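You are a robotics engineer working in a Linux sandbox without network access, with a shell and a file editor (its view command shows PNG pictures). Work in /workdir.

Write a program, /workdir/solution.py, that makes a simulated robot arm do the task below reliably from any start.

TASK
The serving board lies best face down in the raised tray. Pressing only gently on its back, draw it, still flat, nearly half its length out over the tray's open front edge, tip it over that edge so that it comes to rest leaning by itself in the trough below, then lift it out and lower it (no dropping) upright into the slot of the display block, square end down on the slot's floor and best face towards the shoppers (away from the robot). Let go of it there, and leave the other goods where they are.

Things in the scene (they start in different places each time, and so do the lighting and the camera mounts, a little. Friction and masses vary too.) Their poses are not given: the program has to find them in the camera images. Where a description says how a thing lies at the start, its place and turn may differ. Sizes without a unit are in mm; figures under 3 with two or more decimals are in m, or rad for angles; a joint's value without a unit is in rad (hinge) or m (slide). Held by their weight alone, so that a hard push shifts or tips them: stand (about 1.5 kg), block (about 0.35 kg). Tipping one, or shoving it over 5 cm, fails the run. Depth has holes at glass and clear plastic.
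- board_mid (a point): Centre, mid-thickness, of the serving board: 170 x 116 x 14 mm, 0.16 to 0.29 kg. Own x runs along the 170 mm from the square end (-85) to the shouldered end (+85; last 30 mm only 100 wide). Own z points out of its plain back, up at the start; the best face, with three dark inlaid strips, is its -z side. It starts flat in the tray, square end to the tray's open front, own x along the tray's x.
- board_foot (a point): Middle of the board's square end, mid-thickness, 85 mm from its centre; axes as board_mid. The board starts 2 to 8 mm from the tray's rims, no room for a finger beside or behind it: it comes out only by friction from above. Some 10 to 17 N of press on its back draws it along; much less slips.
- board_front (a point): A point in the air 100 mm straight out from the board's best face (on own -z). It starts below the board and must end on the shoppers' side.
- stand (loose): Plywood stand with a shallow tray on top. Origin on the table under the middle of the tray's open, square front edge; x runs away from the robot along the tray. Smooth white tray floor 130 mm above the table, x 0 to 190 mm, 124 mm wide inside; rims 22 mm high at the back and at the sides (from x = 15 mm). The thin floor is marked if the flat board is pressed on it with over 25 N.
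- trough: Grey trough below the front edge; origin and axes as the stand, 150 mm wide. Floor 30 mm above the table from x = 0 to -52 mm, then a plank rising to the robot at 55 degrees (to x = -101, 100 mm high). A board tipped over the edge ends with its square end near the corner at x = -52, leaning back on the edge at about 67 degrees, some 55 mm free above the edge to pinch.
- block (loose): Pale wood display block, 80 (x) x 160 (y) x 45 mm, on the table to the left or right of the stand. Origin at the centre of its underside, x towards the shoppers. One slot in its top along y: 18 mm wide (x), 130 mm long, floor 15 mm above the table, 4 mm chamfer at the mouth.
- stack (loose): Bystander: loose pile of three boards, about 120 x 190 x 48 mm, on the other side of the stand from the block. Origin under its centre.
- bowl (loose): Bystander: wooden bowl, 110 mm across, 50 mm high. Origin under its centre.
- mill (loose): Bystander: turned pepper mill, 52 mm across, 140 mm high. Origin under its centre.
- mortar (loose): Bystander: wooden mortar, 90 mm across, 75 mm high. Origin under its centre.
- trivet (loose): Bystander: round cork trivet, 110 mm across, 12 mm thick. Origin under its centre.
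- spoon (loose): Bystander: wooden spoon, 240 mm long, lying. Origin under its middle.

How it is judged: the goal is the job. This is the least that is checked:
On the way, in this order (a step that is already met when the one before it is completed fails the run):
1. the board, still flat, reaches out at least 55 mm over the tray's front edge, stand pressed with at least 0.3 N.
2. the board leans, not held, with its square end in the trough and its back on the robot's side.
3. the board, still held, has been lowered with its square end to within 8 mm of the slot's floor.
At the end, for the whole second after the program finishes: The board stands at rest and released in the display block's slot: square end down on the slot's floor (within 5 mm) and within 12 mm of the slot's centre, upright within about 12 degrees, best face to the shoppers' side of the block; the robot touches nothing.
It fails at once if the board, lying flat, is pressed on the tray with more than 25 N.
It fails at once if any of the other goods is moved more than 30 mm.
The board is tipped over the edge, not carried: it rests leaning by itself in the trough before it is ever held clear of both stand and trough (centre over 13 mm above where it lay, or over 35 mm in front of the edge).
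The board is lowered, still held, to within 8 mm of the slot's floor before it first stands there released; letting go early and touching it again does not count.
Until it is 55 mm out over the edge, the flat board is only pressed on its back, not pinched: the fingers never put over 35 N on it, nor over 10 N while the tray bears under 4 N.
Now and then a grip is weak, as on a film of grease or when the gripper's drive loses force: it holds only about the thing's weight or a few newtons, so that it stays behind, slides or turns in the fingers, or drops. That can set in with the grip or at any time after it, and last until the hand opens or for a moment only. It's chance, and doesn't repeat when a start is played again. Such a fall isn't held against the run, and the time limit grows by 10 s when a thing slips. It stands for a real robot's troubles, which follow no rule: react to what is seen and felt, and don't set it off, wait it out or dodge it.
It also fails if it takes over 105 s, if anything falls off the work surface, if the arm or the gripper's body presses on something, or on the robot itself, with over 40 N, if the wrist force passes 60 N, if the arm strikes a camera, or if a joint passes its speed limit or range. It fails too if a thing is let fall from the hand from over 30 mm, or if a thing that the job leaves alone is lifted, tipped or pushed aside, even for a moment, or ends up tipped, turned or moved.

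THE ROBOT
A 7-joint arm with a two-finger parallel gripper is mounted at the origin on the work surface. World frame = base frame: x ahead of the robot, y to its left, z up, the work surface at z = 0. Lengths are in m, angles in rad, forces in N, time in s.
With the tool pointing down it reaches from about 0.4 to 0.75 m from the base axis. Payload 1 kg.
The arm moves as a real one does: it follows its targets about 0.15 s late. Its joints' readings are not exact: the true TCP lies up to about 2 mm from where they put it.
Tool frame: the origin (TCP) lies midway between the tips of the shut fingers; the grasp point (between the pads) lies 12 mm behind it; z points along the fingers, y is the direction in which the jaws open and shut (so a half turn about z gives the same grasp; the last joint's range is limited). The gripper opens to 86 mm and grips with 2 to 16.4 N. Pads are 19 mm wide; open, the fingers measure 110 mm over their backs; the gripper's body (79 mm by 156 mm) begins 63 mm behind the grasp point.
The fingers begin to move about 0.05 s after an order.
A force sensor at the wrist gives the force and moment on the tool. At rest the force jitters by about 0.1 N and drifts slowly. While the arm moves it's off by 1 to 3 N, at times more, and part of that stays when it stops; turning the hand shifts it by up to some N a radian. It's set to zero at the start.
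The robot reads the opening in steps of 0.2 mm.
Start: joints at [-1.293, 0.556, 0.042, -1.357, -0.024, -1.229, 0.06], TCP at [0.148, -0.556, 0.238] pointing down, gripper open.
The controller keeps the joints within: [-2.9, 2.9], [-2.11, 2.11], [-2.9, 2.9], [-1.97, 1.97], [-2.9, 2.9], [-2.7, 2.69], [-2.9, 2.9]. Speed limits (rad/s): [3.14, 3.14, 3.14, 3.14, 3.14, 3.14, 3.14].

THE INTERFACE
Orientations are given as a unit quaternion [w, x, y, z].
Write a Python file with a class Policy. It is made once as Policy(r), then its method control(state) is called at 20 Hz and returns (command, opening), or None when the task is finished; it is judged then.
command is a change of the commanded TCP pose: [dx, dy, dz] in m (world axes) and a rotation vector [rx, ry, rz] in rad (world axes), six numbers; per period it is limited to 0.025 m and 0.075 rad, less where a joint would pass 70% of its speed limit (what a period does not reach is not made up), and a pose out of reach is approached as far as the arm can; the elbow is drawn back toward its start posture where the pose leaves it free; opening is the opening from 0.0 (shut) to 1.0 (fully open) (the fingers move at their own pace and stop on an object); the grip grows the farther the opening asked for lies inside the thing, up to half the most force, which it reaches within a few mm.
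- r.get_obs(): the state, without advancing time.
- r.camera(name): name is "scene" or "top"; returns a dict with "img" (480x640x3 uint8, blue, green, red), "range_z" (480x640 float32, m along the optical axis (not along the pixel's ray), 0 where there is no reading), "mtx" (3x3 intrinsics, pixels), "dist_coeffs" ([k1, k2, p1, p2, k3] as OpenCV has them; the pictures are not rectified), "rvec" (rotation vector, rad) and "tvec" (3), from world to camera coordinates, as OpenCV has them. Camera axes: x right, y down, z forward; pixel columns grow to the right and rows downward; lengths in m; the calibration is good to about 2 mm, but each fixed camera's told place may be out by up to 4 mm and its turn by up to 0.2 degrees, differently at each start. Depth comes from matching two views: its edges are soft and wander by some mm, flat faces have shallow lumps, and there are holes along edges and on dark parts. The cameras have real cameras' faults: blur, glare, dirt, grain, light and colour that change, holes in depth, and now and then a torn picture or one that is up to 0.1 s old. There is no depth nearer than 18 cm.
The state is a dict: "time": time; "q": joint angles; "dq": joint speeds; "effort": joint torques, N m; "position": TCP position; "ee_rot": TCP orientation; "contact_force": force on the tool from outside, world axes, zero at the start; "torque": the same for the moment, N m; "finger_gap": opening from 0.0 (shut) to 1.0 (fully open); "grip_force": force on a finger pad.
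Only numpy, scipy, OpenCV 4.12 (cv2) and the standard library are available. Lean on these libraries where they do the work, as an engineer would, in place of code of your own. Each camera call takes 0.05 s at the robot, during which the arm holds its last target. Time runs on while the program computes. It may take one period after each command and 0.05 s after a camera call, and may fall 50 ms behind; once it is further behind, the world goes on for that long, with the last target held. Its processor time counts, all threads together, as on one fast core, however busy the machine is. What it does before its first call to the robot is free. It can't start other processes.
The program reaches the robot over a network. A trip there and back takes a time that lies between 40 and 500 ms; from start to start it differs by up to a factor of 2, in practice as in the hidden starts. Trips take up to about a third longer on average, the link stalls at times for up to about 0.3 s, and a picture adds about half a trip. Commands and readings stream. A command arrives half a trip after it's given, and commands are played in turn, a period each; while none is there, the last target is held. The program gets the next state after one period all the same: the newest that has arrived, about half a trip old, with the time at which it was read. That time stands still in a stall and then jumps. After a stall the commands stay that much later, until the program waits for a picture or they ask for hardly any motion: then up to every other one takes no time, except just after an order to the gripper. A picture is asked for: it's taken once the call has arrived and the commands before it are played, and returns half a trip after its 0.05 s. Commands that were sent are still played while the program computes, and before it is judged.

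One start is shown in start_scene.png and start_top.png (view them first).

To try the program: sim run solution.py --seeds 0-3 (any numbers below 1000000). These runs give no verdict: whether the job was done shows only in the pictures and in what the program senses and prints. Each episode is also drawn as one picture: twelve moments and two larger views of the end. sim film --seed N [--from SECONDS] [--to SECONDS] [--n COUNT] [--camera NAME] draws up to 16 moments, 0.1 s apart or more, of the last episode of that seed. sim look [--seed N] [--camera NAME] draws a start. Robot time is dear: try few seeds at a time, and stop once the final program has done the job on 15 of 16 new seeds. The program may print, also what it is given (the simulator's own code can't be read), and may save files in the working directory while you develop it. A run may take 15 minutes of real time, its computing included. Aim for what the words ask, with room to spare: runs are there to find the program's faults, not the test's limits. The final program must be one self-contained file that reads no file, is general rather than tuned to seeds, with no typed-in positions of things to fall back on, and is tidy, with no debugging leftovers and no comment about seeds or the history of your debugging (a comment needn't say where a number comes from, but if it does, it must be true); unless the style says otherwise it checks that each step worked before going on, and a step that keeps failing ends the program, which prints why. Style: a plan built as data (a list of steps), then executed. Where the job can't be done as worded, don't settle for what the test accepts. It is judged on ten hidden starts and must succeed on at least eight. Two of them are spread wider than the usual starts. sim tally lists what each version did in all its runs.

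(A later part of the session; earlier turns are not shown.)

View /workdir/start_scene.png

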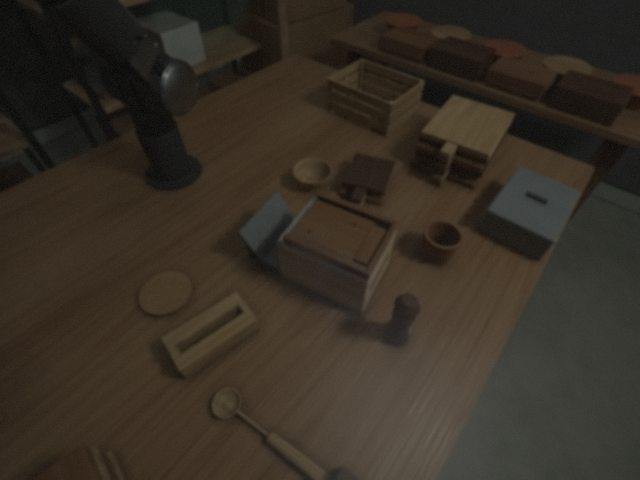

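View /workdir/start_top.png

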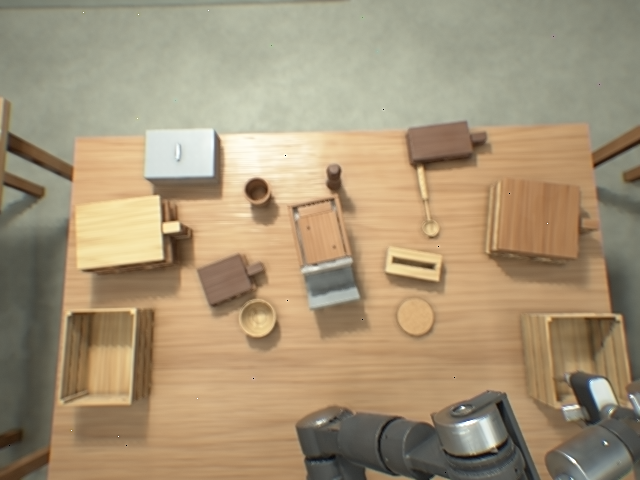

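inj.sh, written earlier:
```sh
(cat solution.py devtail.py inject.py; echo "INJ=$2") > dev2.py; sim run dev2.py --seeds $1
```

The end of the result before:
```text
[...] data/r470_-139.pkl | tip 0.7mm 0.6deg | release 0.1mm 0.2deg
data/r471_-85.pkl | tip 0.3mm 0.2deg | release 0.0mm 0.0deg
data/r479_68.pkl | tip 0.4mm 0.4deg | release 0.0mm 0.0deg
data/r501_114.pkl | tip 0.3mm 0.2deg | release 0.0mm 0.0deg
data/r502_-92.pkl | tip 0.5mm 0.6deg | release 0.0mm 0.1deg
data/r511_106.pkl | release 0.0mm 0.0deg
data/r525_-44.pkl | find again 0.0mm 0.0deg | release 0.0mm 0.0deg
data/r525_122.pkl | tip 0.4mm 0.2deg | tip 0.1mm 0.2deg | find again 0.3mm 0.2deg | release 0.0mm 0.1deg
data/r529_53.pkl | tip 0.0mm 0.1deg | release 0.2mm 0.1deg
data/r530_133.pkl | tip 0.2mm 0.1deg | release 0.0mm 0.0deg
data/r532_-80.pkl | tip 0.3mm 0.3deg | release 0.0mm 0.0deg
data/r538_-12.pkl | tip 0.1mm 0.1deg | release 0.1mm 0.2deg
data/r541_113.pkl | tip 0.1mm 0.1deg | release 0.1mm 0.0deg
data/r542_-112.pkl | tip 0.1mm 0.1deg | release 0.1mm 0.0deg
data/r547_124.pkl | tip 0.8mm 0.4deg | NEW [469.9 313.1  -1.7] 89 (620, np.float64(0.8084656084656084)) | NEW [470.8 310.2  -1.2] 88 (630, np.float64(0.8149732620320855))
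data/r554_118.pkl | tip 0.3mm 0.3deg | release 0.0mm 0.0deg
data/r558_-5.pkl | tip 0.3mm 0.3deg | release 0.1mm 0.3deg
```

```bash
cd /workdir; sh inj.sh 18 "('carry',22,10,17)" | cut -c1-170; sed -n '/^PERIOD/,$p' solution.py; awk 'length>120' solution.py
```

```text
seed 18: ran (65.85 s, 1.58 s of it while the program computed)
  peaks (forces smoothed over 0.04 s; joint_speed as a share of its limit): {'wrist_N': 12.95, 'joint_speed': 0.31}
  printed:
    [survey] t=2.3 lag 0.41 stand [547.6 124.1  10.9] block [570.9 360.2 -10.3] Fzmax 0.0
    [draw] t=18.9 foot/stand [-75.9   2.4 136.4  -0.3  -0.2   0.2] ev 2484/0.94 Fzmax 12.4
    Step 'draw': 76 mm out.
    [tip] t=26.5 foot/stand [-52.5   1.5  32.1   1.9 -65.4   1.3] ev 249/0.69 Fzmax 1.2
    Step 'tip': leaning at 65 degrees.
    [pinch] t=33.7 gap 14.6 grip 8.1 Fzmax 1.4
    [lift] t=36.2 foot/block [ -10.1 -249.5   63.2   -1.2    9.    21.2] inhand [ 0.8 -0.6 -3.2  0.1 -0.6 -0. ] grip 8.1 ev 770/0.83 Fzmax 5.7
    [carry] t=38.3 foot/block [ -10.1 -249.5   63.2   -1.2    9.    21.2] inhand [ 0.8 -0.6 -3.2  0.1 -0.6 -0. ] grip 0.0 ev 770/0.83 Fzmax 0.8
    Step 'carry' failed: the board slipped out of the fingers.
    [find again] t=41.1 foot/stand [-39.9 196.6  -2.1   0.3 -89.9  -0.2] ev 639/0.81 Fzmax 0.7
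    [pinch] t=47.0 gap 14.1 grip 8.2 Fzmax 1.2
    [lift] t=49.8 foot/block [-87.  -68.7  64.8   0.4   0.2  21.3] inhand [ 1.9  0.9 -2.4  0.1  0.2  0. ] grip 8.2 ev 707/0.80 Fzmax 2.3
    [carry] t=51.9 foot/block [ 0.8 -2.9 68.5  0.5 -0.5  0.4] inhand [ 3.4  0.6 -1.9  0.5 -0.1  0.1] grip 8.2 ev 1253/0.86 Fzmax -1.1
    [lower] t=60.8 foot/block [ 0.5 -0.2 13.4  0.1  0.1 -0.3] inhand [ 1.7  0.1 -1.8  0.2  0.1  0. ] grip 8.2 ev 920/0.86 Fzmax 6.0
    [release] t=64.3 foot/block [ 0.5 -1.  13.6 -0.6  0.1 -0. ] inhand [ 1.7  0.1 -1.8  0.2  0.1  0. ] grip 0.0 ev 1110/0.88 Fzmax 7.2
    Step 'release': 1 mm off centre, at 89 degrees.
    Done: the board stands in the display block.
    data/r547_124.pkl q4min -1.74 q7 -1.47 0.32
seed 18 drawn, picture: /workdir/pics/film_31_18.png
1 run
PERIOD = 0.05
SERVO_LAG = 0.15


class Arm:
    """The commanded pose and the latest readings. Motions are generators, one yield a period."""

    def __init__(self, state):
        self.state = state
        self.read(state)
        self.target = self.tcp
        self.opening = JAW_SPAN
        self.lag = 0.5          # s from a command to its effect being read back

    def read(self, state):
        self.fresh = state["time"] > self.state["time"]
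        self.state = state
        self.tcp = pose(Rotation.from_quat(np.roll(state["ee_rot"], -1)).as_rotvec(), state["position"])
        self.force = np.array(state["contact_force"], float)
        self.gap = state["finger_gap"] * JAW_SPAN
        self.grip = state["grip_force"]

    def nudge(self, change):
        self.target = nudged(self.target, change)

    def pause(self, seconds):
        """Wait until the readings have advanced by this long."""
        ticks = 0
        while ticks * PERIOD < seconds:
            yield
            ticks += self.fresh

    def move(self, goal, speed=0.2, turn_rate=0.9):
        """Run the commanded pose smoothly to the goal, without waiting for the arm."""
        start, way = self.target, between(self.target, goal)
        seconds = 1.5 * max(np.linalg.norm(way[:3]) / speed, np.linalg.norm(way[3:]) / turn_rate, 0.25)
        for share in np.linspace(0, 1, math.ceil(seconds / PERIOD) + 1)[1:]:
            self.target = nudged(start, way * share ** 2 * (3 - 2 * share))
            yield

    def trim(self, line, skip=None):
        """Integrate the pose error that joint friction leaves, except along the direction skip."""
        error = between(self.tcp, line)
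        if skip is not None:
            error[:3] -= skip * (skip @ error[:3])
        if self.fresh:
            self.nudge(np.clip(error, -0.012, 0.012) * 0.5 * PERIOD / self.lag)
        return error

    def settle(self, goal, tolerance, skip=None):
        """Let the arm catch up, then trim it onto the goal."""
        yield from self.pause(self.lag + 0.1)
        for _ in range(round(6 * self.lag / PERIOD)):
            if np.linalg.norm(self.trim(goal, skip)[:3]) < tolerance:
                return
            yield

    def slide(self, goal, direction, speed, force_limit, zero, steer=True):
        """Advance on the line through the goal until there (False) or until resisted (True)."""
        for _ in range(round(((goal[:3, 3] - self.tcp[:3, 3]) @ direction / speed + 4) / PERIOD)):
            if (zero - self.force) @ direction > force_limit:
                return True
            if (goal[:3, 3] - self.tcp[:3, 3]) @ direction < speed * self.lag:
                break
            if steer:
                self.trim(goal, skip=direction)
            if self.fresh:
                self.nudge(np.r_[direction * speed * PERIOD, 0, 0, 0])
            yield
        return False

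    def mean_force(self, seconds=0.2):
        readings = []
        for _ in self.pause(seconds):
            readings.append(self.force)
            yield
        return np.mean(readings, axis=0)


# ------------------------------------------------------------------- the job

TRAVEL_Z = 0.29         # TCP height that clears everything on the table
NEAREST_REACH = 0.445   # m from the base, for the upright hand at the trough's height
HAND_LENGTH = 0.30      # from the wrist to the TCP
OVERHANG = 0.075        # how far the board is drawn out; it would tip by itself at about 0.084
ENOUGH_OVERHANG = 0.066
RUN_ON = 0.008          # the board goes this much farther while the hand stops and unloads
CATCHING_PRESS = 2.0    # N from which the board is taken to follow the fingers
PRESS, FIRM_PRESS = 13.0, 15.5      # N on the board's back while drawing; firm after a slip
MOST_PRESS = 19.0       # N; above this the draw waits for the press to ease
PRESS_AT = 0.048        # where the glide onto it begins, from the board's centre towards the shoulders
TIP_AT = -0.055         # where the overhang is pushed down, in the stand's x
PINCH_DEPTH = 0.036     # fingertips below the shouldered end
LIFT_X = -0.036         # where the square end is lifted and carried, in the stand's x
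SAFE_LEAN = 0.17        # from upright, while it hangs over the trough
CLEARANCE = 0.012       # under the square end while carrying
FIRM_GRIP = 5.0         # N on a pad
SLID, TURNED = 0.009, 0.09      # movement in the fingers that counts as a slip


class Failed(Exception):
    """A step did not work; resume names the step to go on from, if not the plan's usual one."""

    def __init__(self, reason, resume=None):
        super().__init__(reason)
        self.resume = resume


def tilt_of(board):
    """Angle of the board's length above the horizontal."""
    return math.asin(np.clip(board[2, 0], -1, 1))


def upright_guesses(points):
    """Poses of a board that stands on its square end, back to the robot, and shows these points."""
    if len(points) < 50:
        return []
    centre = np.median(points, axis=0)
    back = np.linalg.svd(points - centre, full_matrices=False)[2][2]
    back *= -math.copysign(1, back[0])
    across = np.cross(back, Z) / np.linalg.norm(back[:2])
    frame = shift(*centre)
    frame[:3, :3] = np.c_[np.cross(across, back), across, back]
    top = np.percentile(apply(inv(frame), points)[:, 0], 98)
    return [frame @ shift(top - HALF_LENGTH, y, z) @ pose(X * turn) for y in np.arange(-0.04, 0.041, 0.01)
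            for z in (-HALF_THICKNESS, 0, HALF_THICKNESS) for turn in (-0.12, 0, 0.12)]


class Job:
    """What is known about the scene, and the steps that act on it."""

    def __init__(self, robot, arm):
        self.robot, self.arm = robot, arm
        self.camera = self.heights = None
        self.stand = self.block = self.board = None
        self.taken_from = None  # the board's pose when it was pinched
        self.pinched = None     # the board in the tool's frame, as it was pinched
        self.in_hand = None     # the same, as last seen
        self.route = []         # board poses on the way to the block
        self.press = PRESS
        self.tip_z = 0.092      # how far down the tipping push goes
        self.misses = 0         # times the board did not enter the slot

    # -- looking and feeling

    def look(self):
        yield from self.arm.pause(0.25)
        shots = [self.robot.camera("scene") for _ in range(3)]
        self.arm.read(self.robot.get_obs())
        self.camera.load(shots)
        self.camera.ignore(placed(self.arm.tcp, HAND))

    def find_board(self, guesses, spread):
        """Refine the likeliest guesses in the latest picture; None if the board is at none."""
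        cam = self.camera
        likeliest = sorted(guesses, key=lambda T: -cam.evidence(BOARD, T, 0.015)[0])[:2]
        board = max((cam.fit(BOARD, T, spread) for T in likeliest), key=lambda T: cam.evidence(BOARD, T)[0])
        return board if cam.evidence(BOARD, board)[1] > 0.4 else None

    def find_on_stand(self):
        """Look for the board anywhere on its way from the tray to the trough."""
        yield from self.look()
        flat = [on_edge(overhang) for overhang in np.arange(-0.015, 0.09, 0.005)]
        tipped = [on_edge(overhang, tilt) for tilt in np.radians(range(19, 72, 4)) for overhang in (0.102, 0.112)]
        board = self.find_board([self.stand @ T for T in flat + tipped], [0.006, 0.006, 0.003, 0.03, 0.04, 0.03])
        if board is None:
            raise Failed("the board is not to be seen on the stand")
        self.board = board

    def find_in_hand(self):
        """Measure how the board hangs in the fingers; it may have slid or turned in them."""
        yield from self.look()
        unmoved, pads = self.arm.tcp @ self.pinched, shift(*apply(inv(self.pinched), (0, 0, -0.012)))
        guesses = [unmoved @ pads @ pose(Z * turn) @ inv(pads) @ shift(x=-slid)
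                   for turn in np.radians(range(-30, 31, 6)) for slid in np.arange(-0.032, 0.033, 0.008)]
        board = self.find_board(guesses, [0.008, 0.008, 0.004, 0.01, 0.01, 0.08]) if self.is_holding() else None
        if board is None:
            raise Failed("the board is not in the fingers", "find again")
        moved = between(unmoved, board)
        if np.linalg.norm(moved[3:]) < TURNED:      # then the joints know its angles better than the camera
            board = self.camera.fit(BOARD, shift(*moved[:3]) @ unmoved, [0.008, 0.003, 0.004, 0.005, 0.005, 0.005])
        self.board, self.in_hand = board, inv(self.arm.tcp) @ board

    def foot_in(self, frame):
        return (inv(frame) @ self.board @ FOOT)[:3, 3]

    def overhang(self):
        return -self.foot_in(self.stand)[0]

    def is_flat(self):
        return tilt_of(self.board) < 0.1

    def is_leaning(self):
        return tilt_of(self.board) > math.radians(58) and self.foot_in(self.stand)[2] < TROUGH_Z + 0.015

    def is_in_slot(self):
        x, y, z = self.foot_in(self.block)
        return abs(x) < 0.012 and abs(y) < 0.014 and z < SLOT_FLOOR_Z + 0.008 and tilt_of(self.board) > math.radians(77)

    def is_holding(self):
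        return 0.009 < self.arm.gap < 0.020

    def has_slipped(self):
        slip = between(self.pinched, self.in_hand)
        return slip[2] > SLID or np.linalg.norm(slip[3:]) > TURNED or self.arm.grip < FIRM_GRIP

    def tool_for(self, board):
        return board @ inv(self.in_hand)

    def holding(self, motion):
        """Run a motion, but stop it if the board leaves the fingers."""
        while self.is_holding():
            try:
                next(motion)
            except StopIteration as end:
                return end.value
            yield
        raise Failed("the board slipped out of the fingers", "find again")

    def move_board(self, board, **pace):
        yield from self.holding(self.arm.move(self.tool_for(board), **pace))

    def plan_route(self):
        """Board poses from above where it is taken to above the slot, just clear of all below."""
        x, y, _ = self.foot_in(self.stand)
        if -0.1 < x < 0 and abs(y) < 0.12:
            # In the trough it keeps a slight lean, so that after a slip it leans on the edge again.
            # It leaves by the open side, high enough to clear the block even if it has slid.
            side = math.copysign(1, (inv(self.stand) @ self.block)[1, 3])
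            stops = [(self.stand @ shift(LIFT_X, y), 0, pose(Y * SAFE_LEAN)),
                     (self.stand @ shift(LIFT_X, side * 0.15), 0.018, pose())]
        else:
            yaw = math.atan2(-self.board[0, 1], self.board[1, 1])
            stops = [(at_height(pose(Z * yaw, (self.board @ FOOT)[:3, 3]), 0), 0, pose())]
        stops.append((self.block, 0.004, pose()))
        footprint = [(u, v, 0) for u in np.linspace(-0.018, 0.018, 7) for v in np.linspace(-0.07, 0.07, 21)]
        swept = np.vstack([apply(nudged(a[0], between(a[0], b[0]) * share), footprint)
                           for a, b in zip(stops, stops[1:]) for share in np.linspace(0, 1, 20)])
        below = ndimage.map_coordinates(self.heights, ((swept[:, :2] - MAP_CORNER) / CELL).T, order=0).max()
        height = max(below, BLOCK_TOP_Z) + CLEARANCE
        return [place @ shift(z=height + extra) @ lean @ standing(0, 0) for place, extra, lean in stops]

    # -- steps

    def survey(self):
        """Find the stand and the block in both cameras and bring the cameras into agreement."""
        shots, times = {"top": [], "scene": []}, []
        for _ in range(3):
            for name in shots:
                shots[name].append(self.robot.camera(name))
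                times.append(self.robot.get_obs()["time"])
        # A picture takes one and a half network trips beside its own 0.05 s.
        self.arm.lag = SERVO_LAG + 2 * PERIOD + (np.median(np.diff(times)) - 0.05) / 1.5
        top, scene = cameras = [Camera(pictures) for pictures in shots.values()]

        flat_spread = [0.02, 0.02, 0, 0, 0, 0.1]
        loaded = STAND + placed(IN_TRAY, BOARD)
        rough = search(top.height_map(), loaded, 0.232, range(-45, 46, 3))
        stands = [cam.fit(loaded, rough, flat_spread) for cam in cameras]
        if np.linalg.norm(between(*stands)[:3]) > 0.02 or top.evidence(loaded, stands[0])[1] < 0.6:
            raise Failed("the stand was not found")
        self.stand = midway(*stands)
        for cam, stand in zip(cameras, stands):
            cam.T[:3, 3] += between(stand, self.stand)[:3]

        heights = top.height_map()
        self.heights = cv2.medianBlur(heights, 3)
        self.block = top.fit(BLOCK, search(heights, BLOCK, 0.104, range(-60, 61, 4)), flat_spread)
        if top.evidence(BLOCK, self.block)[1] < 0.6:
            raise Failed("the block was not found")
        if scene.evidence(BLOCK, self.block)[1] > 0.75:
            self.block = midway(self.block, scene.fit(BLOCK, self.block, flat_spread))

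        empty = np.minimum(scene.table, scene.render(placed(self.stand, STAND)))
        was_board = np.isfinite(scene.render(placed(self.stand @ IN_TRAY, BOARD)))
        scene.backdrop = np.where(ndimage.binary_dilation(was_board, iterations=3), empty, scene.depth)
        self.camera, self.board = scene, self.stand @ IN_TRAY
        yield

    def approach(self):
        """Bring the shut fingers over the tray."""
        self.arm.opening = 0.0
        goal = self.stand @ shift(0.135, 0, TRAVEL_Z) @ DOWN
        yield from self.arm.move(at_height(self.arm.target, TRAVEL_Z))
        yield from self.arm.move(goal, speed=0.45)
        yield from self.arm.pause(self.arm.lag)
        if np.linalg.norm(between(self.arm.tcp, goal)[:3]) > 0.05:
            raise Failed("the hand did not get over the tray")

    def draw(self):
        """Press on the board's back and draw it out over the edge."""
        arm = self.arm
        above = self.stand @ shift(HALF_LENGTH - self.overhang() + PRESS_AT, 0, BOARD_BACK_Z + 0.006) @ DOWN
        yield from arm.move(above, speed=0.15)
        yield from arm.settle(above, 0.003)
        zero = yield from arm.mean_force()
        yield from self.drag(above, OVERHANG - self.overhang(), zero)
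        # Aiming at where the hand really is gives back the arm's wind-up, which would drag the board on.
        yield from arm.move(shift(*between(above, arm.tcp)[:3] + Z * 0.008) @ above, speed=0.04)
        yield from arm.move(at_height(arm.target, 0.23))
        yield from self.find_on_stand()
        if self.is_flat() and self.overhang() < ENOUGH_OVERHANG:
            self.press = FIRM_PRESS
            raise Failed(f"the board is only {self.overhang() * 1000:.0f} mm out")
        return f"{self.overhang() * 1000:.0f} mm out" if self.is_flat() else "the board has tipped already"

    def drag(self, start, length, zero):
        """Glide down onto the board and take it along by this length, holding the press by the wrist sensor.

        The hand lands already moving outwards: from rest, the shoulder's friction would turn
        round under load and add some 10 N to the press.
        """
        arm, out, across = self.arm, -self.stand[:3, 0], self.stand[:3, 1]
        caught_at, speed = None, 0.0045 / arm.lag
        for _ in range(round(16 / PERIOD)):
            press, place = arm.force[2] - zero[2], apply(inv(self.stand), arm.tcp[:3, 3])
            if caught_at is None and press > CATCHING_PRESS:
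                caught_at = place[0]
            left = length if caught_at is None else length - (caught_at - place[0])
            if left < RUN_ON or place[0] < 0.02 or place[2] < BOARD_BACK_Z - 0.008:
                break
            if arm.fresh:
                if press > 0.75 * self.press:
                    speed = min(speed + 0.02 * PERIOD, 0.03)
                onward = min(speed, left / (2.5 * arm.lag)) * (press < MOST_PRESS)
                rise = (press - self.press) * 0.00012 / arm.lag
                aside = 0.3 / arm.lag * (between(arm.tcp, start)[:3] @ across)
                arm.nudge(np.r_[out * onward + Z * rise + across * aside, 0, 0, 0] * PERIOD)
            yield

    def tip(self):
        """Push the overhanging end down until the board slides into the trough."""
        arm = self.arm
        if not self.is_leaning():
            spot = self.stand @ shift(TIP_AT, 0, BOARD_BACK_Z)
            lean = np.clip((NEAREST_REACH - np.hypot(*spot[:2, 3])) / HAND_LENGTH, 0, 0.25)
            above = shift(z=0.012) @ spot @ pose(Y * lean) @ DOWN
            yield from arm.move(at_height(above, arm.target[2, 3]))
            yield from arm.move(above, speed=0.15)
            yield from arm.settle(above, 0.005)
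            zero = yield from arm.mean_force()
            yield from arm.slide(at_height(above, self.tip_z), -Z, 0.025, 5.0, zero)
            yield from arm.move(at_height(arm.target, 0.26))
            yield from self.find_on_stand()
        if not self.is_leaning():
            self.tip_z = 0.084
            raise Failed(f"the board lies at {math.degrees(tilt_of(self.board)):.0f} degrees")
        return f"leaning at {math.degrees(tilt_of(self.board)):.0f} degrees"

    def pinch(self):
        """Take the shouldered end between the pads."""
        arm = self.arm
        side = math.copysign(1, self.block[1, 3])   # the turn that keeps the last joint mid-range
        grasp = shift(x=HALF_LENGTH - PINCH_DEPTH) @ inv(UPRIGHT) @ pose(Z * side * math.pi / 2) @ DOWN
        goal = self.board @ shift(z=0.002) @ grasp  # erring to the back spares the stand a push
        ready = goal @ shift(z=-PINCH_DEPTH - 0.015)
        self.taken_from, self.pinched, self.in_hand = self.board, inv(grasp), inv(grasp)
        arm.opening = 0.038
        yield from arm.move(ready @ shift(z=-0.03), turn_rate=1.2)
        yield from arm.move(ready)
        yield from arm.settle(ready, 0.004)
        zero = yield from arm.mean_force()
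        if (yield from arm.slide(goal, goal[:3, 2], min(0.03, 0.012 / arm.lag), 4.0, zero)):
            if np.linalg.norm(between(arm.tcp, goal)[:3]) > 0.008:
                raise Failed("the fingers met something")
            yield from arm.move(arm.target @ shift(z=-0.014))   # deep enough: only take the load off
        yield from arm.pause(0.3)
        arm.opening = 0.0
        yield from arm.pause(arm.lag + 0.5)
        if not self.is_holding() or arm.grip < FIRM_GRIP:
            raise Failed("the fingers have no firm hold of the board")

    def lift(self):
        """Lift the board, turn it upright and see that it has come along."""
        arm = self.arm
        self.route = self.plan_route()
        yield from arm.move(shift(z=0.008) @ arm.target, speed=0.03)
        yield from self.move_board(self.route[0], speed=0.08, turn_rate=0.5)
        yield from self.find_in_hand()
        if self.has_slipped():
            raise Failed("the board is slipping in the fingers")

    def carry(self):
        """Carry the board low over to the slot."""
        for board in self.route[1:]:
            yield from self.move_board(board)
        yield from self.find_in_hand()
        if self.has_slipped():
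            yield from self.hang_over_slot()

    def hang_over_slot(self):
        """Raise the board clear of the block, straighten it over the slot and measure it again."""
        clear = BLOCK_TOP_Z + CLEARANCE + 0.06 * abs(self.board[2, 1])
        yield from self.move_board(shift(z=max(0, clear - self.foot_in(self.block)[2])) @ self.board, speed=0.06)
        yield from self.move_board(self.block @ standing(0, clear), speed=0.08, turn_rate=0.5)
        yield from self.find_in_hand()

    def lower(self):
        """Lower the board into the slot until it stands on the floor."""
        arm = self.arm
        aim = (0, 0, 0.004, -0.004)[self.misses % 4]
        over, entered, nearly, floor = (
            self.tool_for(self.block @ standing(aim, z))
            for z in (BLOCK_TOP_Z + 0.008, BLOCK_TOP_Z - 0.006, SLOT_FLOOR_Z + 0.007, SLOT_FLOOR_Z - 0.008))
        yield from self.holding(arm.move(over, speed=0.05))
        yield from self.holding(arm.settle(over, 0.002, skip=Z))
        zero = yield from arm.mean_force()
        # Each stretch: where to, how far the command may run ahead of the reading, the force that ends it.
        for goal, lead, limit in ((entered, 0.003, 4.5), (nearly, 0.006, 4.5), (floor, 0.002, 3.5)):
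            if (yield from self.holding(arm.slide(goal, -Z, lead / arm.lag, limit, zero, steer=goal is entered))):
                arm.nudge(np.r_[Z * lead, 0, 0, 0])
                break
        yield from self.find_in_hand()
        if not self.is_in_slot():
            self.misses += 1
            yield from self.hang_over_slot()
            raise Failed("the board did not go down the slot")

    def let_go(self, opening):
        """Open the fingers and draw them off the board's end, out of the camera's way."""
        arm = self.arm
        arm.opening = opening
        yield from arm.pause(arm.lag + 0.3)
        yield from arm.move(arm.target @ shift(z=-np.clip(TRAVEL_Z - 0.02 - arm.tcp[2, 3], 0, 0.12)), speed=0.12)

    def release(self):
        """Let go and see that the board stands."""
        yield from self.let_go(0.07)
        yield from self.look()
        board = self.find_board([self.block @ standing(0, SLOT_FLOOR_Z)], [0.006, 0.006, 0.006, 0.03, 0.1, 0.03])
        if board is None:
            raise Failed("the board is not to be seen in the block")
        self.board = board
        if not self.is_in_slot():
            raise Failed("the board does not stand on the slot's floor")
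        off_centre = np.hypot(*self.foot_in(self.block)[:2])
        return f"{off_centre * 1000:.0f} mm off centre, at {math.degrees(tilt_of(self.board)):.0f} degrees"

    # -- steps after a slip

    def put_back(self):
        """Set a slipping board down where it was taken, to pinch it afresh."""
        arm, rest = self.arm, self.taken_from @ shift(z=0.002)
        yield from self.move_board(shift(z=0.008) @ rest, speed=0.08, turn_rate=0.5)
        yield from arm.pause(arm.lag)
        zero = yield from arm.mean_force()
        yield from self.holding(arm.slide(self.tool_for(rest), -Z, 0.004 / arm.lag, 3.0, zero, steer=False))

    def find_again(self):
        """Take the hand away and find the board: in the trough, in the slot or wherever it has landed."""
        yield from self.let_go(0.05)
        yield from self.look()
        guesses = [self.stand @ shift(-0.1 / math.tan(tilt) - 0.007, y, TROUGH_Z) @ pose(-Y * tilt) @ inv(FOOT)
                   for y in np.arange(-0.08, 0.081, 0.01) for tilt in np.radians([67, 72, 77])]
        guesses += [self.block @ shift(z=SLOT_FLOOR_Z) @ pose(Y * lean) @ standing(0, 0) for lean in (-0.12, 0, 0.12)]
        guesses += upright_guesses(self.camera.newcomer(self.arm.tcp[:3, 3]))
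        board = self.find_board(guesses, [0.008, 0.008, 0.006, 0.05, 0.1, 0.08])
        if board is None or tilt_of(board) < math.radians(55):
            raise Failed("the board does not stand or lean anywhere that the fingers can get round it")
        self.board = board


Step = namedtuple("Step", "name action then on_failure tries")

PLAN = [
    Step("survey", Job.survey, then="approach", on_failure="survey", tries=3),
    Step("approach", Job.approach, then="draw", on_failure="approach", tries=2),
    Step("draw", Job.draw, then="tip", on_failure="draw", tries=4),
    Step("tip", Job.tip, then="pinch", on_failure="tip", tries=3),
    Step("pinch", Job.pinch, then="lift", on_failure="find again", tries=4),
    Step("lift", Job.lift, then="carry", on_failure="put back", tries=4),
    Step("carry", Job.carry, then="lower", on_failure="find again", tries=3),
    Step("lower", Job.lower, then="release", on_failure="lower", tries=5),
    Step("release", Job.release, then=None, on_failure="find again", tries=2),
    Step("put back", Job.put_back, then="find again", on_failure="find again", tries=3),
    Step("find again", Job.find_again, then="pinch", on_failure="find again", tries=2),
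]


def execute(plan, job):
    """Run the plan from its first step, until it is done or a step has used up its tries."""
    steps = {step.name: step for step in plan}
    failures, name = Counter(), plan[0].name
    while name is not None:
        step = steps[name]
        try:
            result = yield from step.action(job)
            if result:
                print(f"Step '{name}': {result}.")
            name = step.then
        except Failed as failure:
            failures[name] += 1
            if failures[name] >= step.tries:
                print(f"Stopped: step '{name}' keeps failing: {failure}.")
                return
            print(f"Step '{name}' failed: {failure}.")
            name = failure.resume or step.on_failure
    print("Done: the board stands in the display block.")


class Policy:
    def __init__(self, r):
        self.arm = Arm(r.get_obs())
        self.run = execute(PLAN, Job(r, self.arm))

    def control(self, state):
        self.arm.read(state)
        before = self.arm.target
        try:
            next(self.run)
        except StopIteration:
            return None
        return between(before, self.arm.target), self.arm.opening / JAW_SPAN
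```

```bash
cd /workdir; python3 - <<'E'
s=open('solution.py').read()
def rep(a,b):
    global s
    assert s.count(a)==1,a
    s=s.replace(a,b)
rep('''        yield from self.look()
        flat =''','''        flat =''')
rep('''        board = self.find_board([self.stand @ T for T in flat + tipped], [0.006, 0.006, 0.003, 0.03, 0.04, 0.03])
        if board is None:
            raise Failed("the board is not to be seen on the stand")
        self.board = board
''','''        for _ in range(3):
            yield from self.look()
            board = self.find_board([self.stand @ T for T in flat + tipped], [0.006, 0.006, 0.003, 0.03, 0.04, 0.03])
            if board is not None:
                self.board = board
                return
        raise Failed("the board is not to be seen on the stand")
''')
rep('''        yield from self.look()
        unmoved,''','''        yield from self.look()
        if not self.is_holding():
            raise Failed("the board is not in the fingers", "find again")
        unmoved,''')
rep('''        board = self.find_board(guesses, [0.008, 0.008, 0.004, 0.01, 0.01, 0.08]) if self.is_holding() else None
        if board is None:
            raise Failed("the board is not in the fingers", "find again")
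''','''        board = self.find_board(guesses, [0.008, 0.008, 0.004, 0.01, 0.01, 0.08])
        if board is None:
            print("The board is felt in the fingers but not seen: going by its last sighting.")
            self.board = self.arm.tcp @ self.in_hand
            return
''')
rep("range(-30, 31, 6)","range(-42, 43, 6)")
rep('''"""Lift the board, turn it upright and see''','''"""Lift the board clear and see''')
open('solution.py','w').write(s)
E
sim run solution.py --seeds 100-107
```

```text
seed 100: ran (51.7 s, 1.48 s of it while the program computed)
  peaks (forces smoothed over 0.04 s; joint_speed as a share of its limit): {'wrist_N': 12.75, 'joint_speed': 0.35}
  printed:
    Step 'draw': 75 mm out.
    Step 'tip': leaning at 66 degrees.
    Step 'release': 2 mm off centre, at 90 degrees.
    Done: the board stands in the display block.
seed 101: ran (54.17 s, 1.36 s of it while the program computed)
  peaks (forces smoothed over 0.04 s; joint_speed as a share of its limit): {'wrist_N': 12.8, 'joint_speed': 0.33}
  printed:
    Step 'draw': 78 mm out.
    Step 'tip': leaning at 66 degrees.
    Step 'release': 0 mm off centre, at 89 degrees.
    Done: the board stands in the display block.
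seed 102: ran (50.53 s, 1.43 s of it while the program computed)
  peaks (forces smoothed over 0.04 s; joint_speed as a share of its limit): {'wrist_N': 13.53, 'joint_speed': 0.31}
  printed:
    Step 'draw': 79 mm out.
    Step 'tip': leaning at 66 degrees.
    Step 'release': 1 mm off centre, at 90 degrees.
    Done: the board stands in the display block.
seed 103: ran (48.43 s, 1.37 s of it while the program computed)
  peaks (forces smoothed over 0.04 s; joint_speed as a share of its limit): {'wrist_N': 13.73, 'joint_speed': 0.31}
  printed:
    Step 'draw': 75 mm out.
    Step 'tip': leaning at 66 degrees.
    Step 'release': 2 mm off centre, at 89 degrees.
    Done: the board stands in the display block.
seed 104: ran (48.54 s, 1.43 s of it while the program computed)
  peaks (forces smoothed over 0.04 s; joint_speed as a share of its limit): {'wrist_N': 13.1, 'joint_speed': 0.31}
  printed:
    Step 'draw': 75 mm out.
    Step 'tip': leaning at 66 degrees.
    Step 'release': 2 mm off centre, at 89 degrees.
    Done: the board stands in the display block.
seed 105: ran (68.94 s, 1.96 s of it while the program computed)
  peaks (forces smoothed over 0.04 s; joint_speed as a share of its limit): {'wrist_N': 13.03, 'joint_speed': 0.35}
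  printed:
    Step 'draw': 76 mm out.
    Step 'tip': leaning at 67 degrees.
    Step 'lift' failed: the board is slipping in the fingers.
    Step 'release': 1 mm off centre, at 90 degrees.
    Done: the board stands in the display block.
seed 106: ran (53.24 s, 1.38 s of it while the program computed)
  peaks (forces smoothed over 0.04 s; joint_speed as a share of its limit): {'wrist_N': 13.16, 'joint_speed': 0.33}
  printed:
    Step 'draw': 79 mm out.
    Step 'tip': leaning at 67 degrees.
    Step 'release': 2 mm off centre, at 90 degrees.
    Done: the board stands in the display block.
seed 107: ran (49.93 s, 1.52 s of it while the program computed)
  peaks (forces smoothed over 0.04 s; joint_speed as a share of its limit): {'wrist_N': 13.21, 'joint_speed': 0.34}
  printed:
    Step 'draw': 79 mm out.
    Step 'tip': leaning at 66 degrees.
    Step 'release': 1 mm off centre, at 90 degrees.
    Done: the board stands in the display block.
seed 100 drawn, picture: /workdir/pics/film_39_100.png
seed 101 drawn, picture: /workdir/pics/film_39_101.png
seed 102 drawn, picture: /workdir/pics/film_39_102.png
seed 103 drawn, picture: /workdir/pics/film_39_103.png
seed 104 drawn, picture: /workdir/pics/film_39_104.png
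seed 105 drawn, picture: /workdir/pics/film_39_105.png
seed 106 drawn, picture: /workdir/pics/film_39_106.png
seed 107 drawn, picture: /workdir/pics/film_39_107.png
8 run
```

```bash
cd /workdir; sim run solution.py --seeds 108-115; cat > mo.py <<'E'
import cv2,glob,numpy as np
for name,rg in(('a',range(100,108)),('b',range(108,116))):
    r=[]
    for s in rg:
        im=cv2.imread(glob.glob('pics/film_*_%d.png'%s)[0])
        r.append(np.hstack([cv2.resize(im[:225,:300],(480,360),interpolation=cv2.INTER_CUBIC)[30:330,150:450],cv2.resize(im[675:,600:],(480,360),interpolation=cv2.INTER_AREA)[30:330,150:450],im[750:1050,120:480]]))
    cv2.imwrite('pics/%s.png'%name,np.vstack([np.hstack(r[i:i+2]) for i in(0,2,4,6)]))
E
python3 mo.py; sim tally
```

View /workdir/pics/a.png

View /workdir/pics/b.png

```text
seed 108: ran (47.86 s, 1.38 s of it while the program computed)
  peaks (forces smoothed over 0.04 s; joint_speed as a share of its limit): {'wrist_N': 13.67, 'joint_speed': 0.35}
  printed:
    Step 'draw': 77 mm out.
    Step 'tip': leaning at 66 degrees.
    Step 'release': 3 mm off centre, at 89 degrees.
    Done: the board stands in the display block.
seed 109: ran (49.67 s, 1.54 s of it while the program computed)
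  peaks (forces smoothed over 0.04 s; joint_speed as a share of its limit): {'wrist_N': 13.07, 'joint_speed': 0.34}
  printed:
    Step 'draw': 76 mm out.
    Step 'tip': leaning at 67 degrees.
    Step 'release': 1 mm off centre, at 90 degrees.
    Done: the board stands in the display block.
seed 110: ran (50.3 s, 1.41 s of it while the program computed)
  peaks (forces smoothed over 0.04 s; joint_speed as a share of its limit): {'wrist_N': 13.64, 'joint_speed': 0.33}
  printed:
    Step 'draw': 73 mm out.
    Step 'tip': leaning at 67 degrees.
    Step 'release': 1 mm off centre, at 90 degrees.
    Done: the board stands in the display block.
seed 111: ran (49.23 s, 1.45 s of it while the program computed)
  peaks (forces smoothed over 0.04 s; joint_speed as a share of its limit): {'wrist_N': 13.4, 'joint_speed': 0.34}
  printed:
    Step 'draw': 76 mm out.
    Step 'tip': leaning at 66 degrees.
    Step 'release': 2 mm off centre, at 90 degrees.
    Done: the board stands in the display block.
seed 112: ran (62.86 s, 1.64 s of it while the program computed)
  peaks (forces smoothed over 0.04 s; joint_speed as a share of its limit): {'wrist_N': 13.33, 'joint_speed': 0.29}
  printed:
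    Step 'draw': 75 mm out.
    Step 'tip': leaning at 67 degrees.
    Step 'lift' failed: the board is slipping in the fingers.
    Step 'release': 1 mm off centre, at 89 degrees.
    Done: the board stands in the display block.
seed 113: ran (52.61 s, 1.52 s of it while the program computed)
  peaks (forces smoothed over 0.04 s; joint_speed as a share of its limit): {'wrist_N': 13.23, 'joint_speed': 0.34}
  printed:
    Step 'draw': 78 mm out.
    Step 'tip': leaning at 66 degrees.
    Step 'release': 1 mm off centre, at 89 degrees.
    Done: the board stands in the display block.
seed 114: ran (48.52 s, 1.43 s of it while the program computed)
  peaks (forces smoothed over 0.04 s; joint_speed as a share of its limit): {'wrist_N': 13.79, 'joint_speed': 0.33}
  printed:
    Step 'draw': 76 mm out.
    Step 'tip': leaning at 66 degrees.
    Step 'release': 1 mm off centre, at 88 degrees.
    Done: the board stands in the display block.
seed 115: ran (50.44 s, 1.31 s of it while the program computed)
  peaks (forces smoothed over 0.04 s; joint_speed as a share of its limit): {'wrist_N': 13.06, 'joint_speed': 0.33}
  printed:
    Step 'draw': 76 mm out.
    Step 'tip': leaning at 66 degrees.
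    Step 'release': 2 mm off centre, at 88 degrees.
    Done: the board stands in the display block.
seed 108 drawn, picture: /workdir/pics/film_47_108.png
seed 109 drawn, picture: /workdir/pics/film_47_109.png
seed 110 drawn, picture: /workdir/pics/film_47_110.png
seed 111 drawn, picture: /workdir/pics/film_47_111.png
seed 112 drawn, picture: /workdir/pics/film_47_112.png
seed 113 drawn, picture: /workdir/pics/film_47_113.png
seed 114 drawn, picture: /workdir/pics/film_47_114.png
seed 115 drawn, picture: /workdir/pics/film_47_115.png
8 run
version 1, grab.py: 8 runs, on seeds 0-7; peak wrist force 0 N, highest fall 0 mm, largest shift of a thing to be left alone 0 mm
version 2, e1.py: 1 runs, on seeds 0; peak wrist force 20 N, highest fall 0 mm, largest shift of a thing to be left alone 0 mm
version 3, dev.py: 1 runs, on seeds 0; peak wrist force 13 N, highest fall 3 mm, largest shift of a thing to be left alone 0 mm
version 4, dev.py: 6 runs, on seeds 1-6; peak wrist force 19 N, highest fall 3 mm, largest shift of a thing to be left alone 0 mm
version 5, dev2.py: 1 runs, on seeds 7; peak wrist force 13 N, highest fall 17 mm, largest shift of a thing to be left alone 0 mm
version 6, dev2.py: 1 runs, on seeds 8; peak wrist force 18 N, highest fall 30 mm, largest shift of a thing to be left alone 0 mm
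version 7, dev2.py: 1 runs, on seeds 9; peak wrist force 13 N, highest fall 26 mm, largest shift of a thing to be left alone 0 mm
version 8, dev.py: 6 runs, on seeds 8-13; peak wrist force 14 N, highest fall 3 mm, largest shift of a thing to be left alone 0 mm
version 9, dev.py: 4 runs, on seeds 14-17; peak wrist force 14 N, highest fall 3 mm, largest shift of a thing to be left alone 0 mm
version 10, dev2.py: 1 runs, on seeds 18; peak wrist force 13 N, highest fall 51 mm, largest shift of a thing to be left alone 0 mm
version 11, dev2.py: 1 runs, on seeds 18; peak wrist force 13 N, highest fall 60 mm, largest shift of a thing to be left alone 0 mm
version 12, solution.py as it stands: 16 runs, on seeds 100-115; peak wrist force 14 N, highest fall 3 mm, largest shift of a thing to be left alone 0 mm
```

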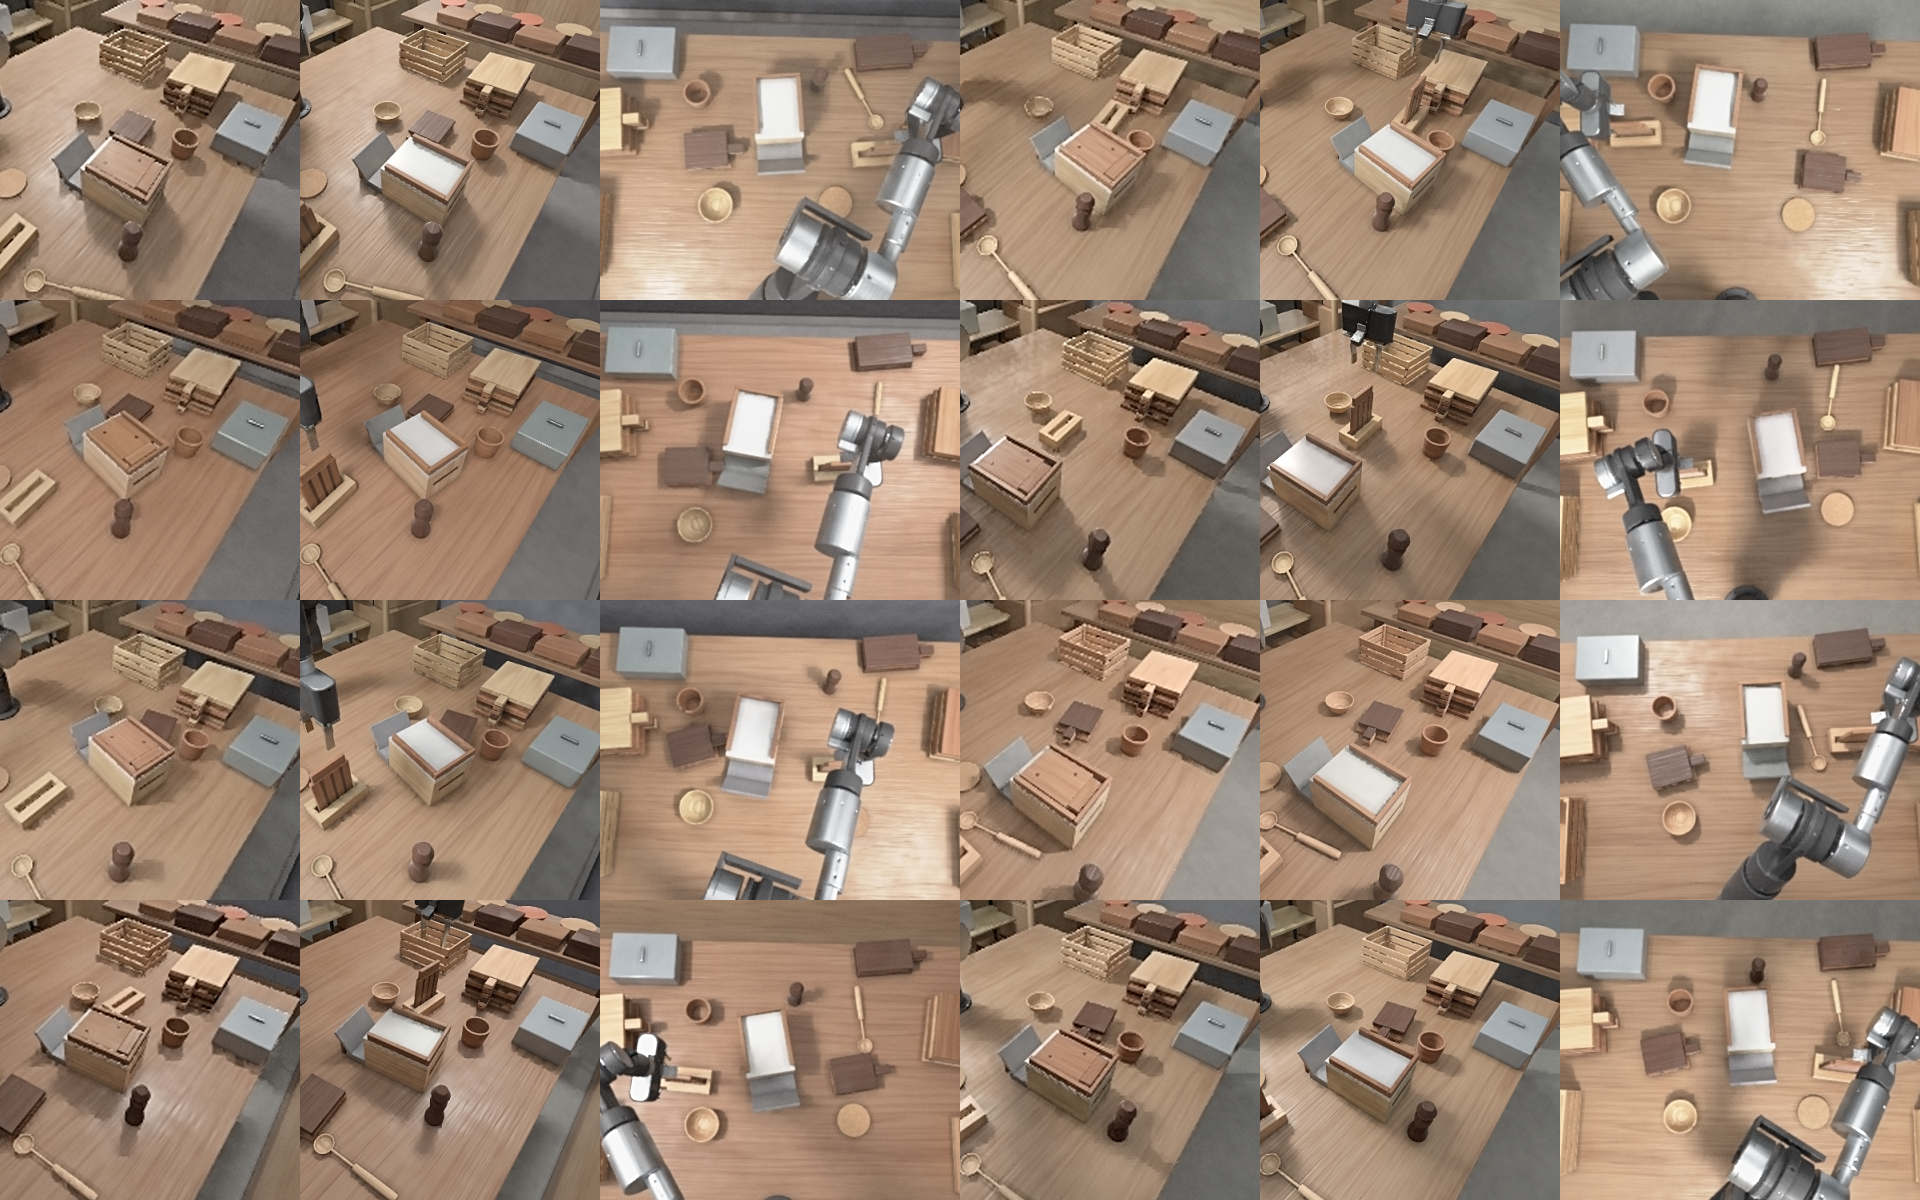

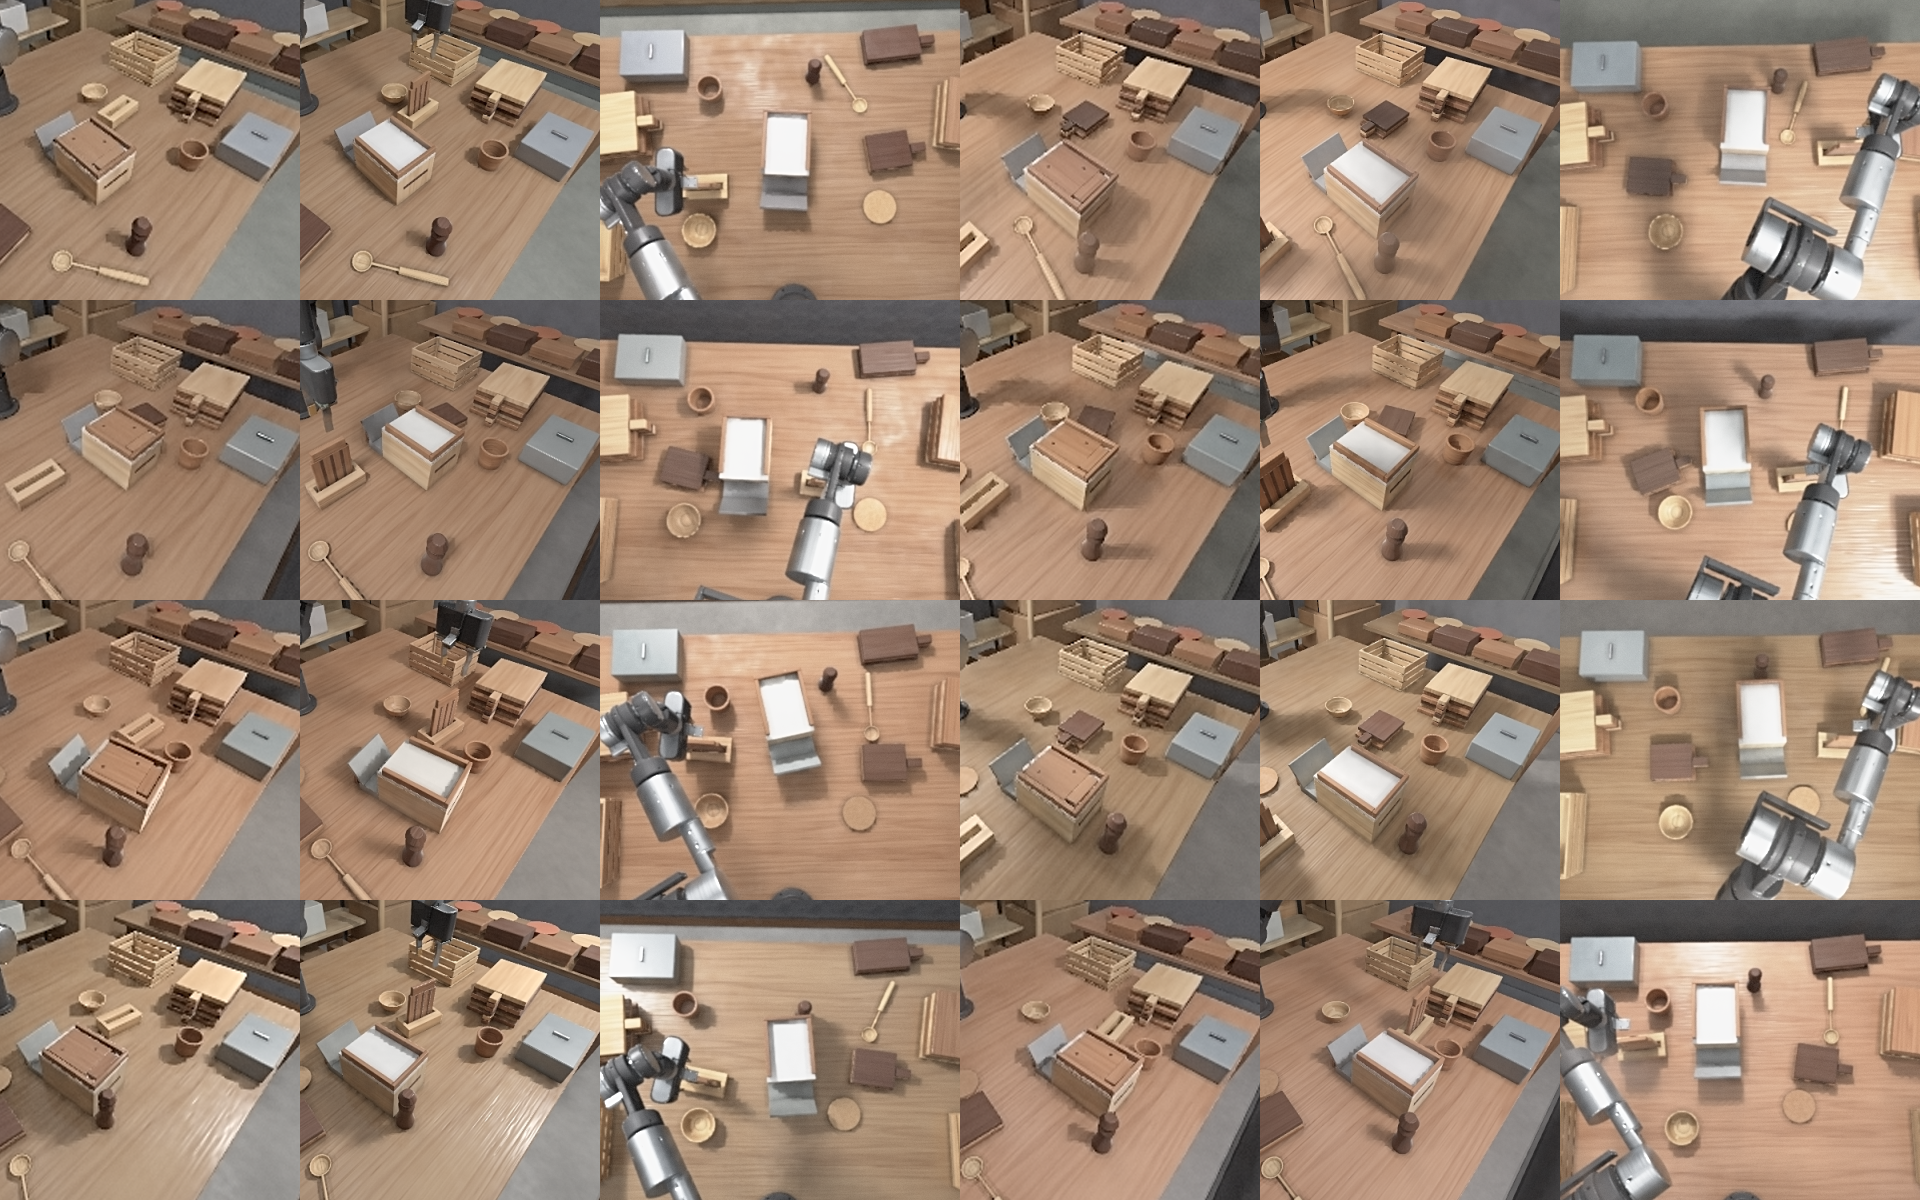

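```bash
cd /workdir; python3 -c "
import cv2,glob,numpy as np
r=[cv2.imread(glob.glob('pics/film_*_%d.png'%s)[0])[675:,600:] for s in (100,105,107,109,111,113)]
cv2.imwrite('pics/a.png',np.vstack([np.hstack(r[:3]),np.hstack(r[3:])]))"; sim film --seed 105 --from 34 --to 52 --n 16; grep -nE "seed|open\(|pickle|dbg" solution.py
```

View /workdir/pics/a.png

```text
picture: /workdir/pics/part_1_105.png
```

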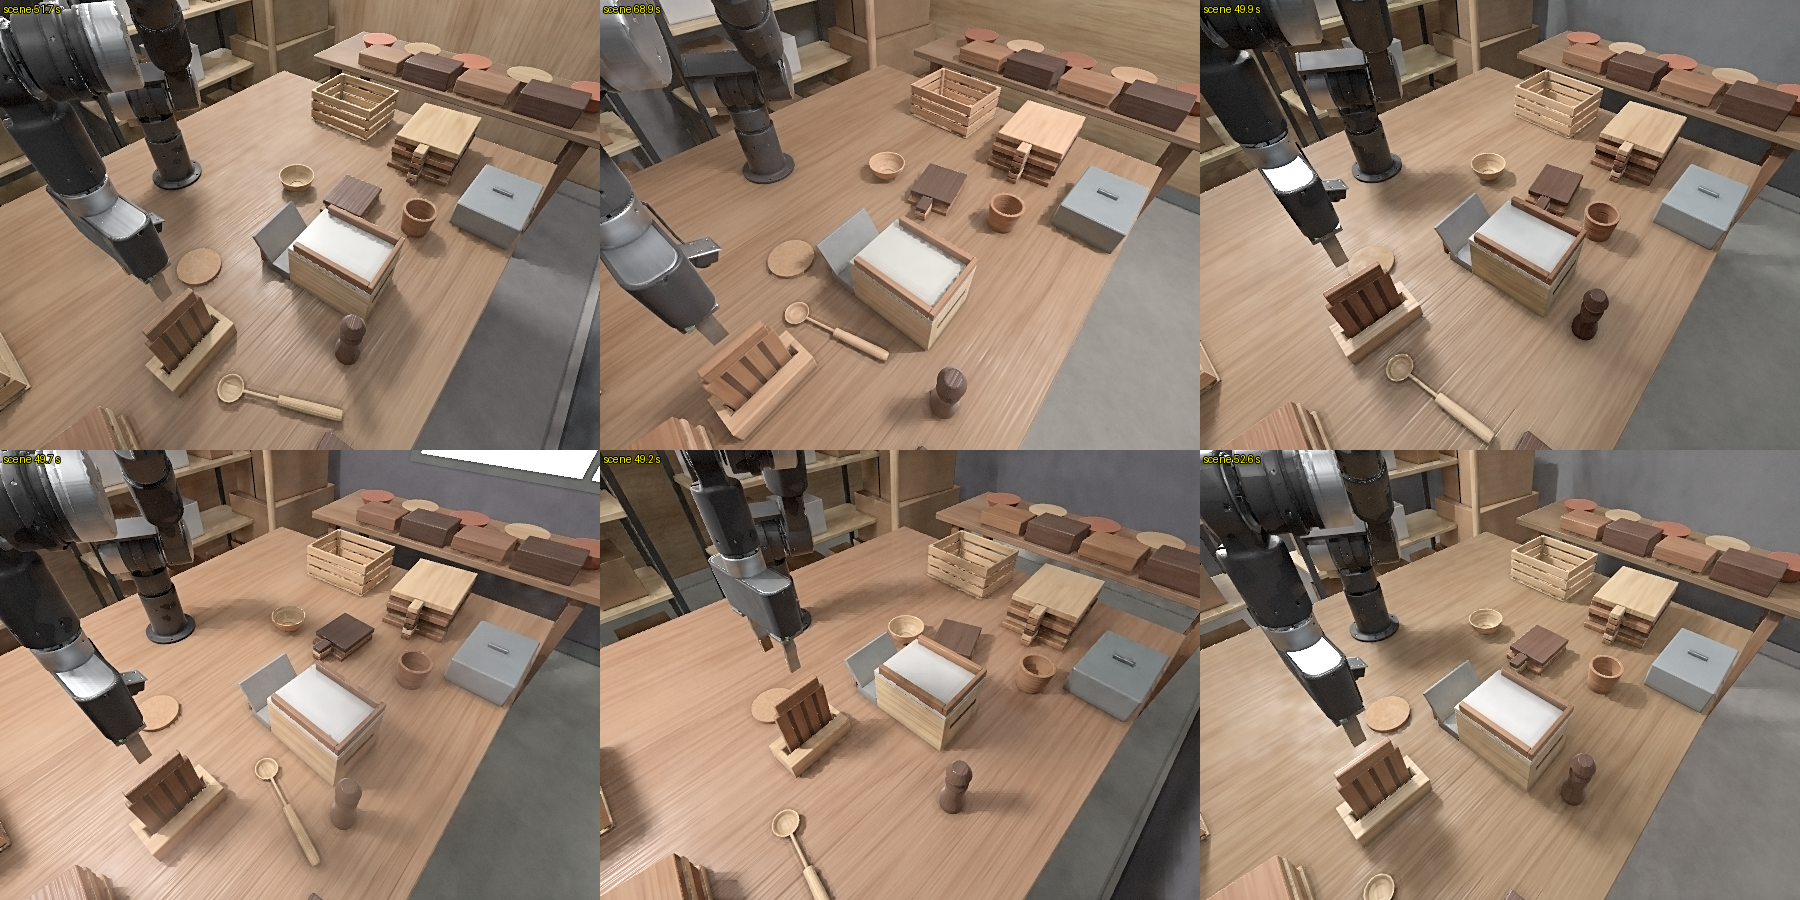

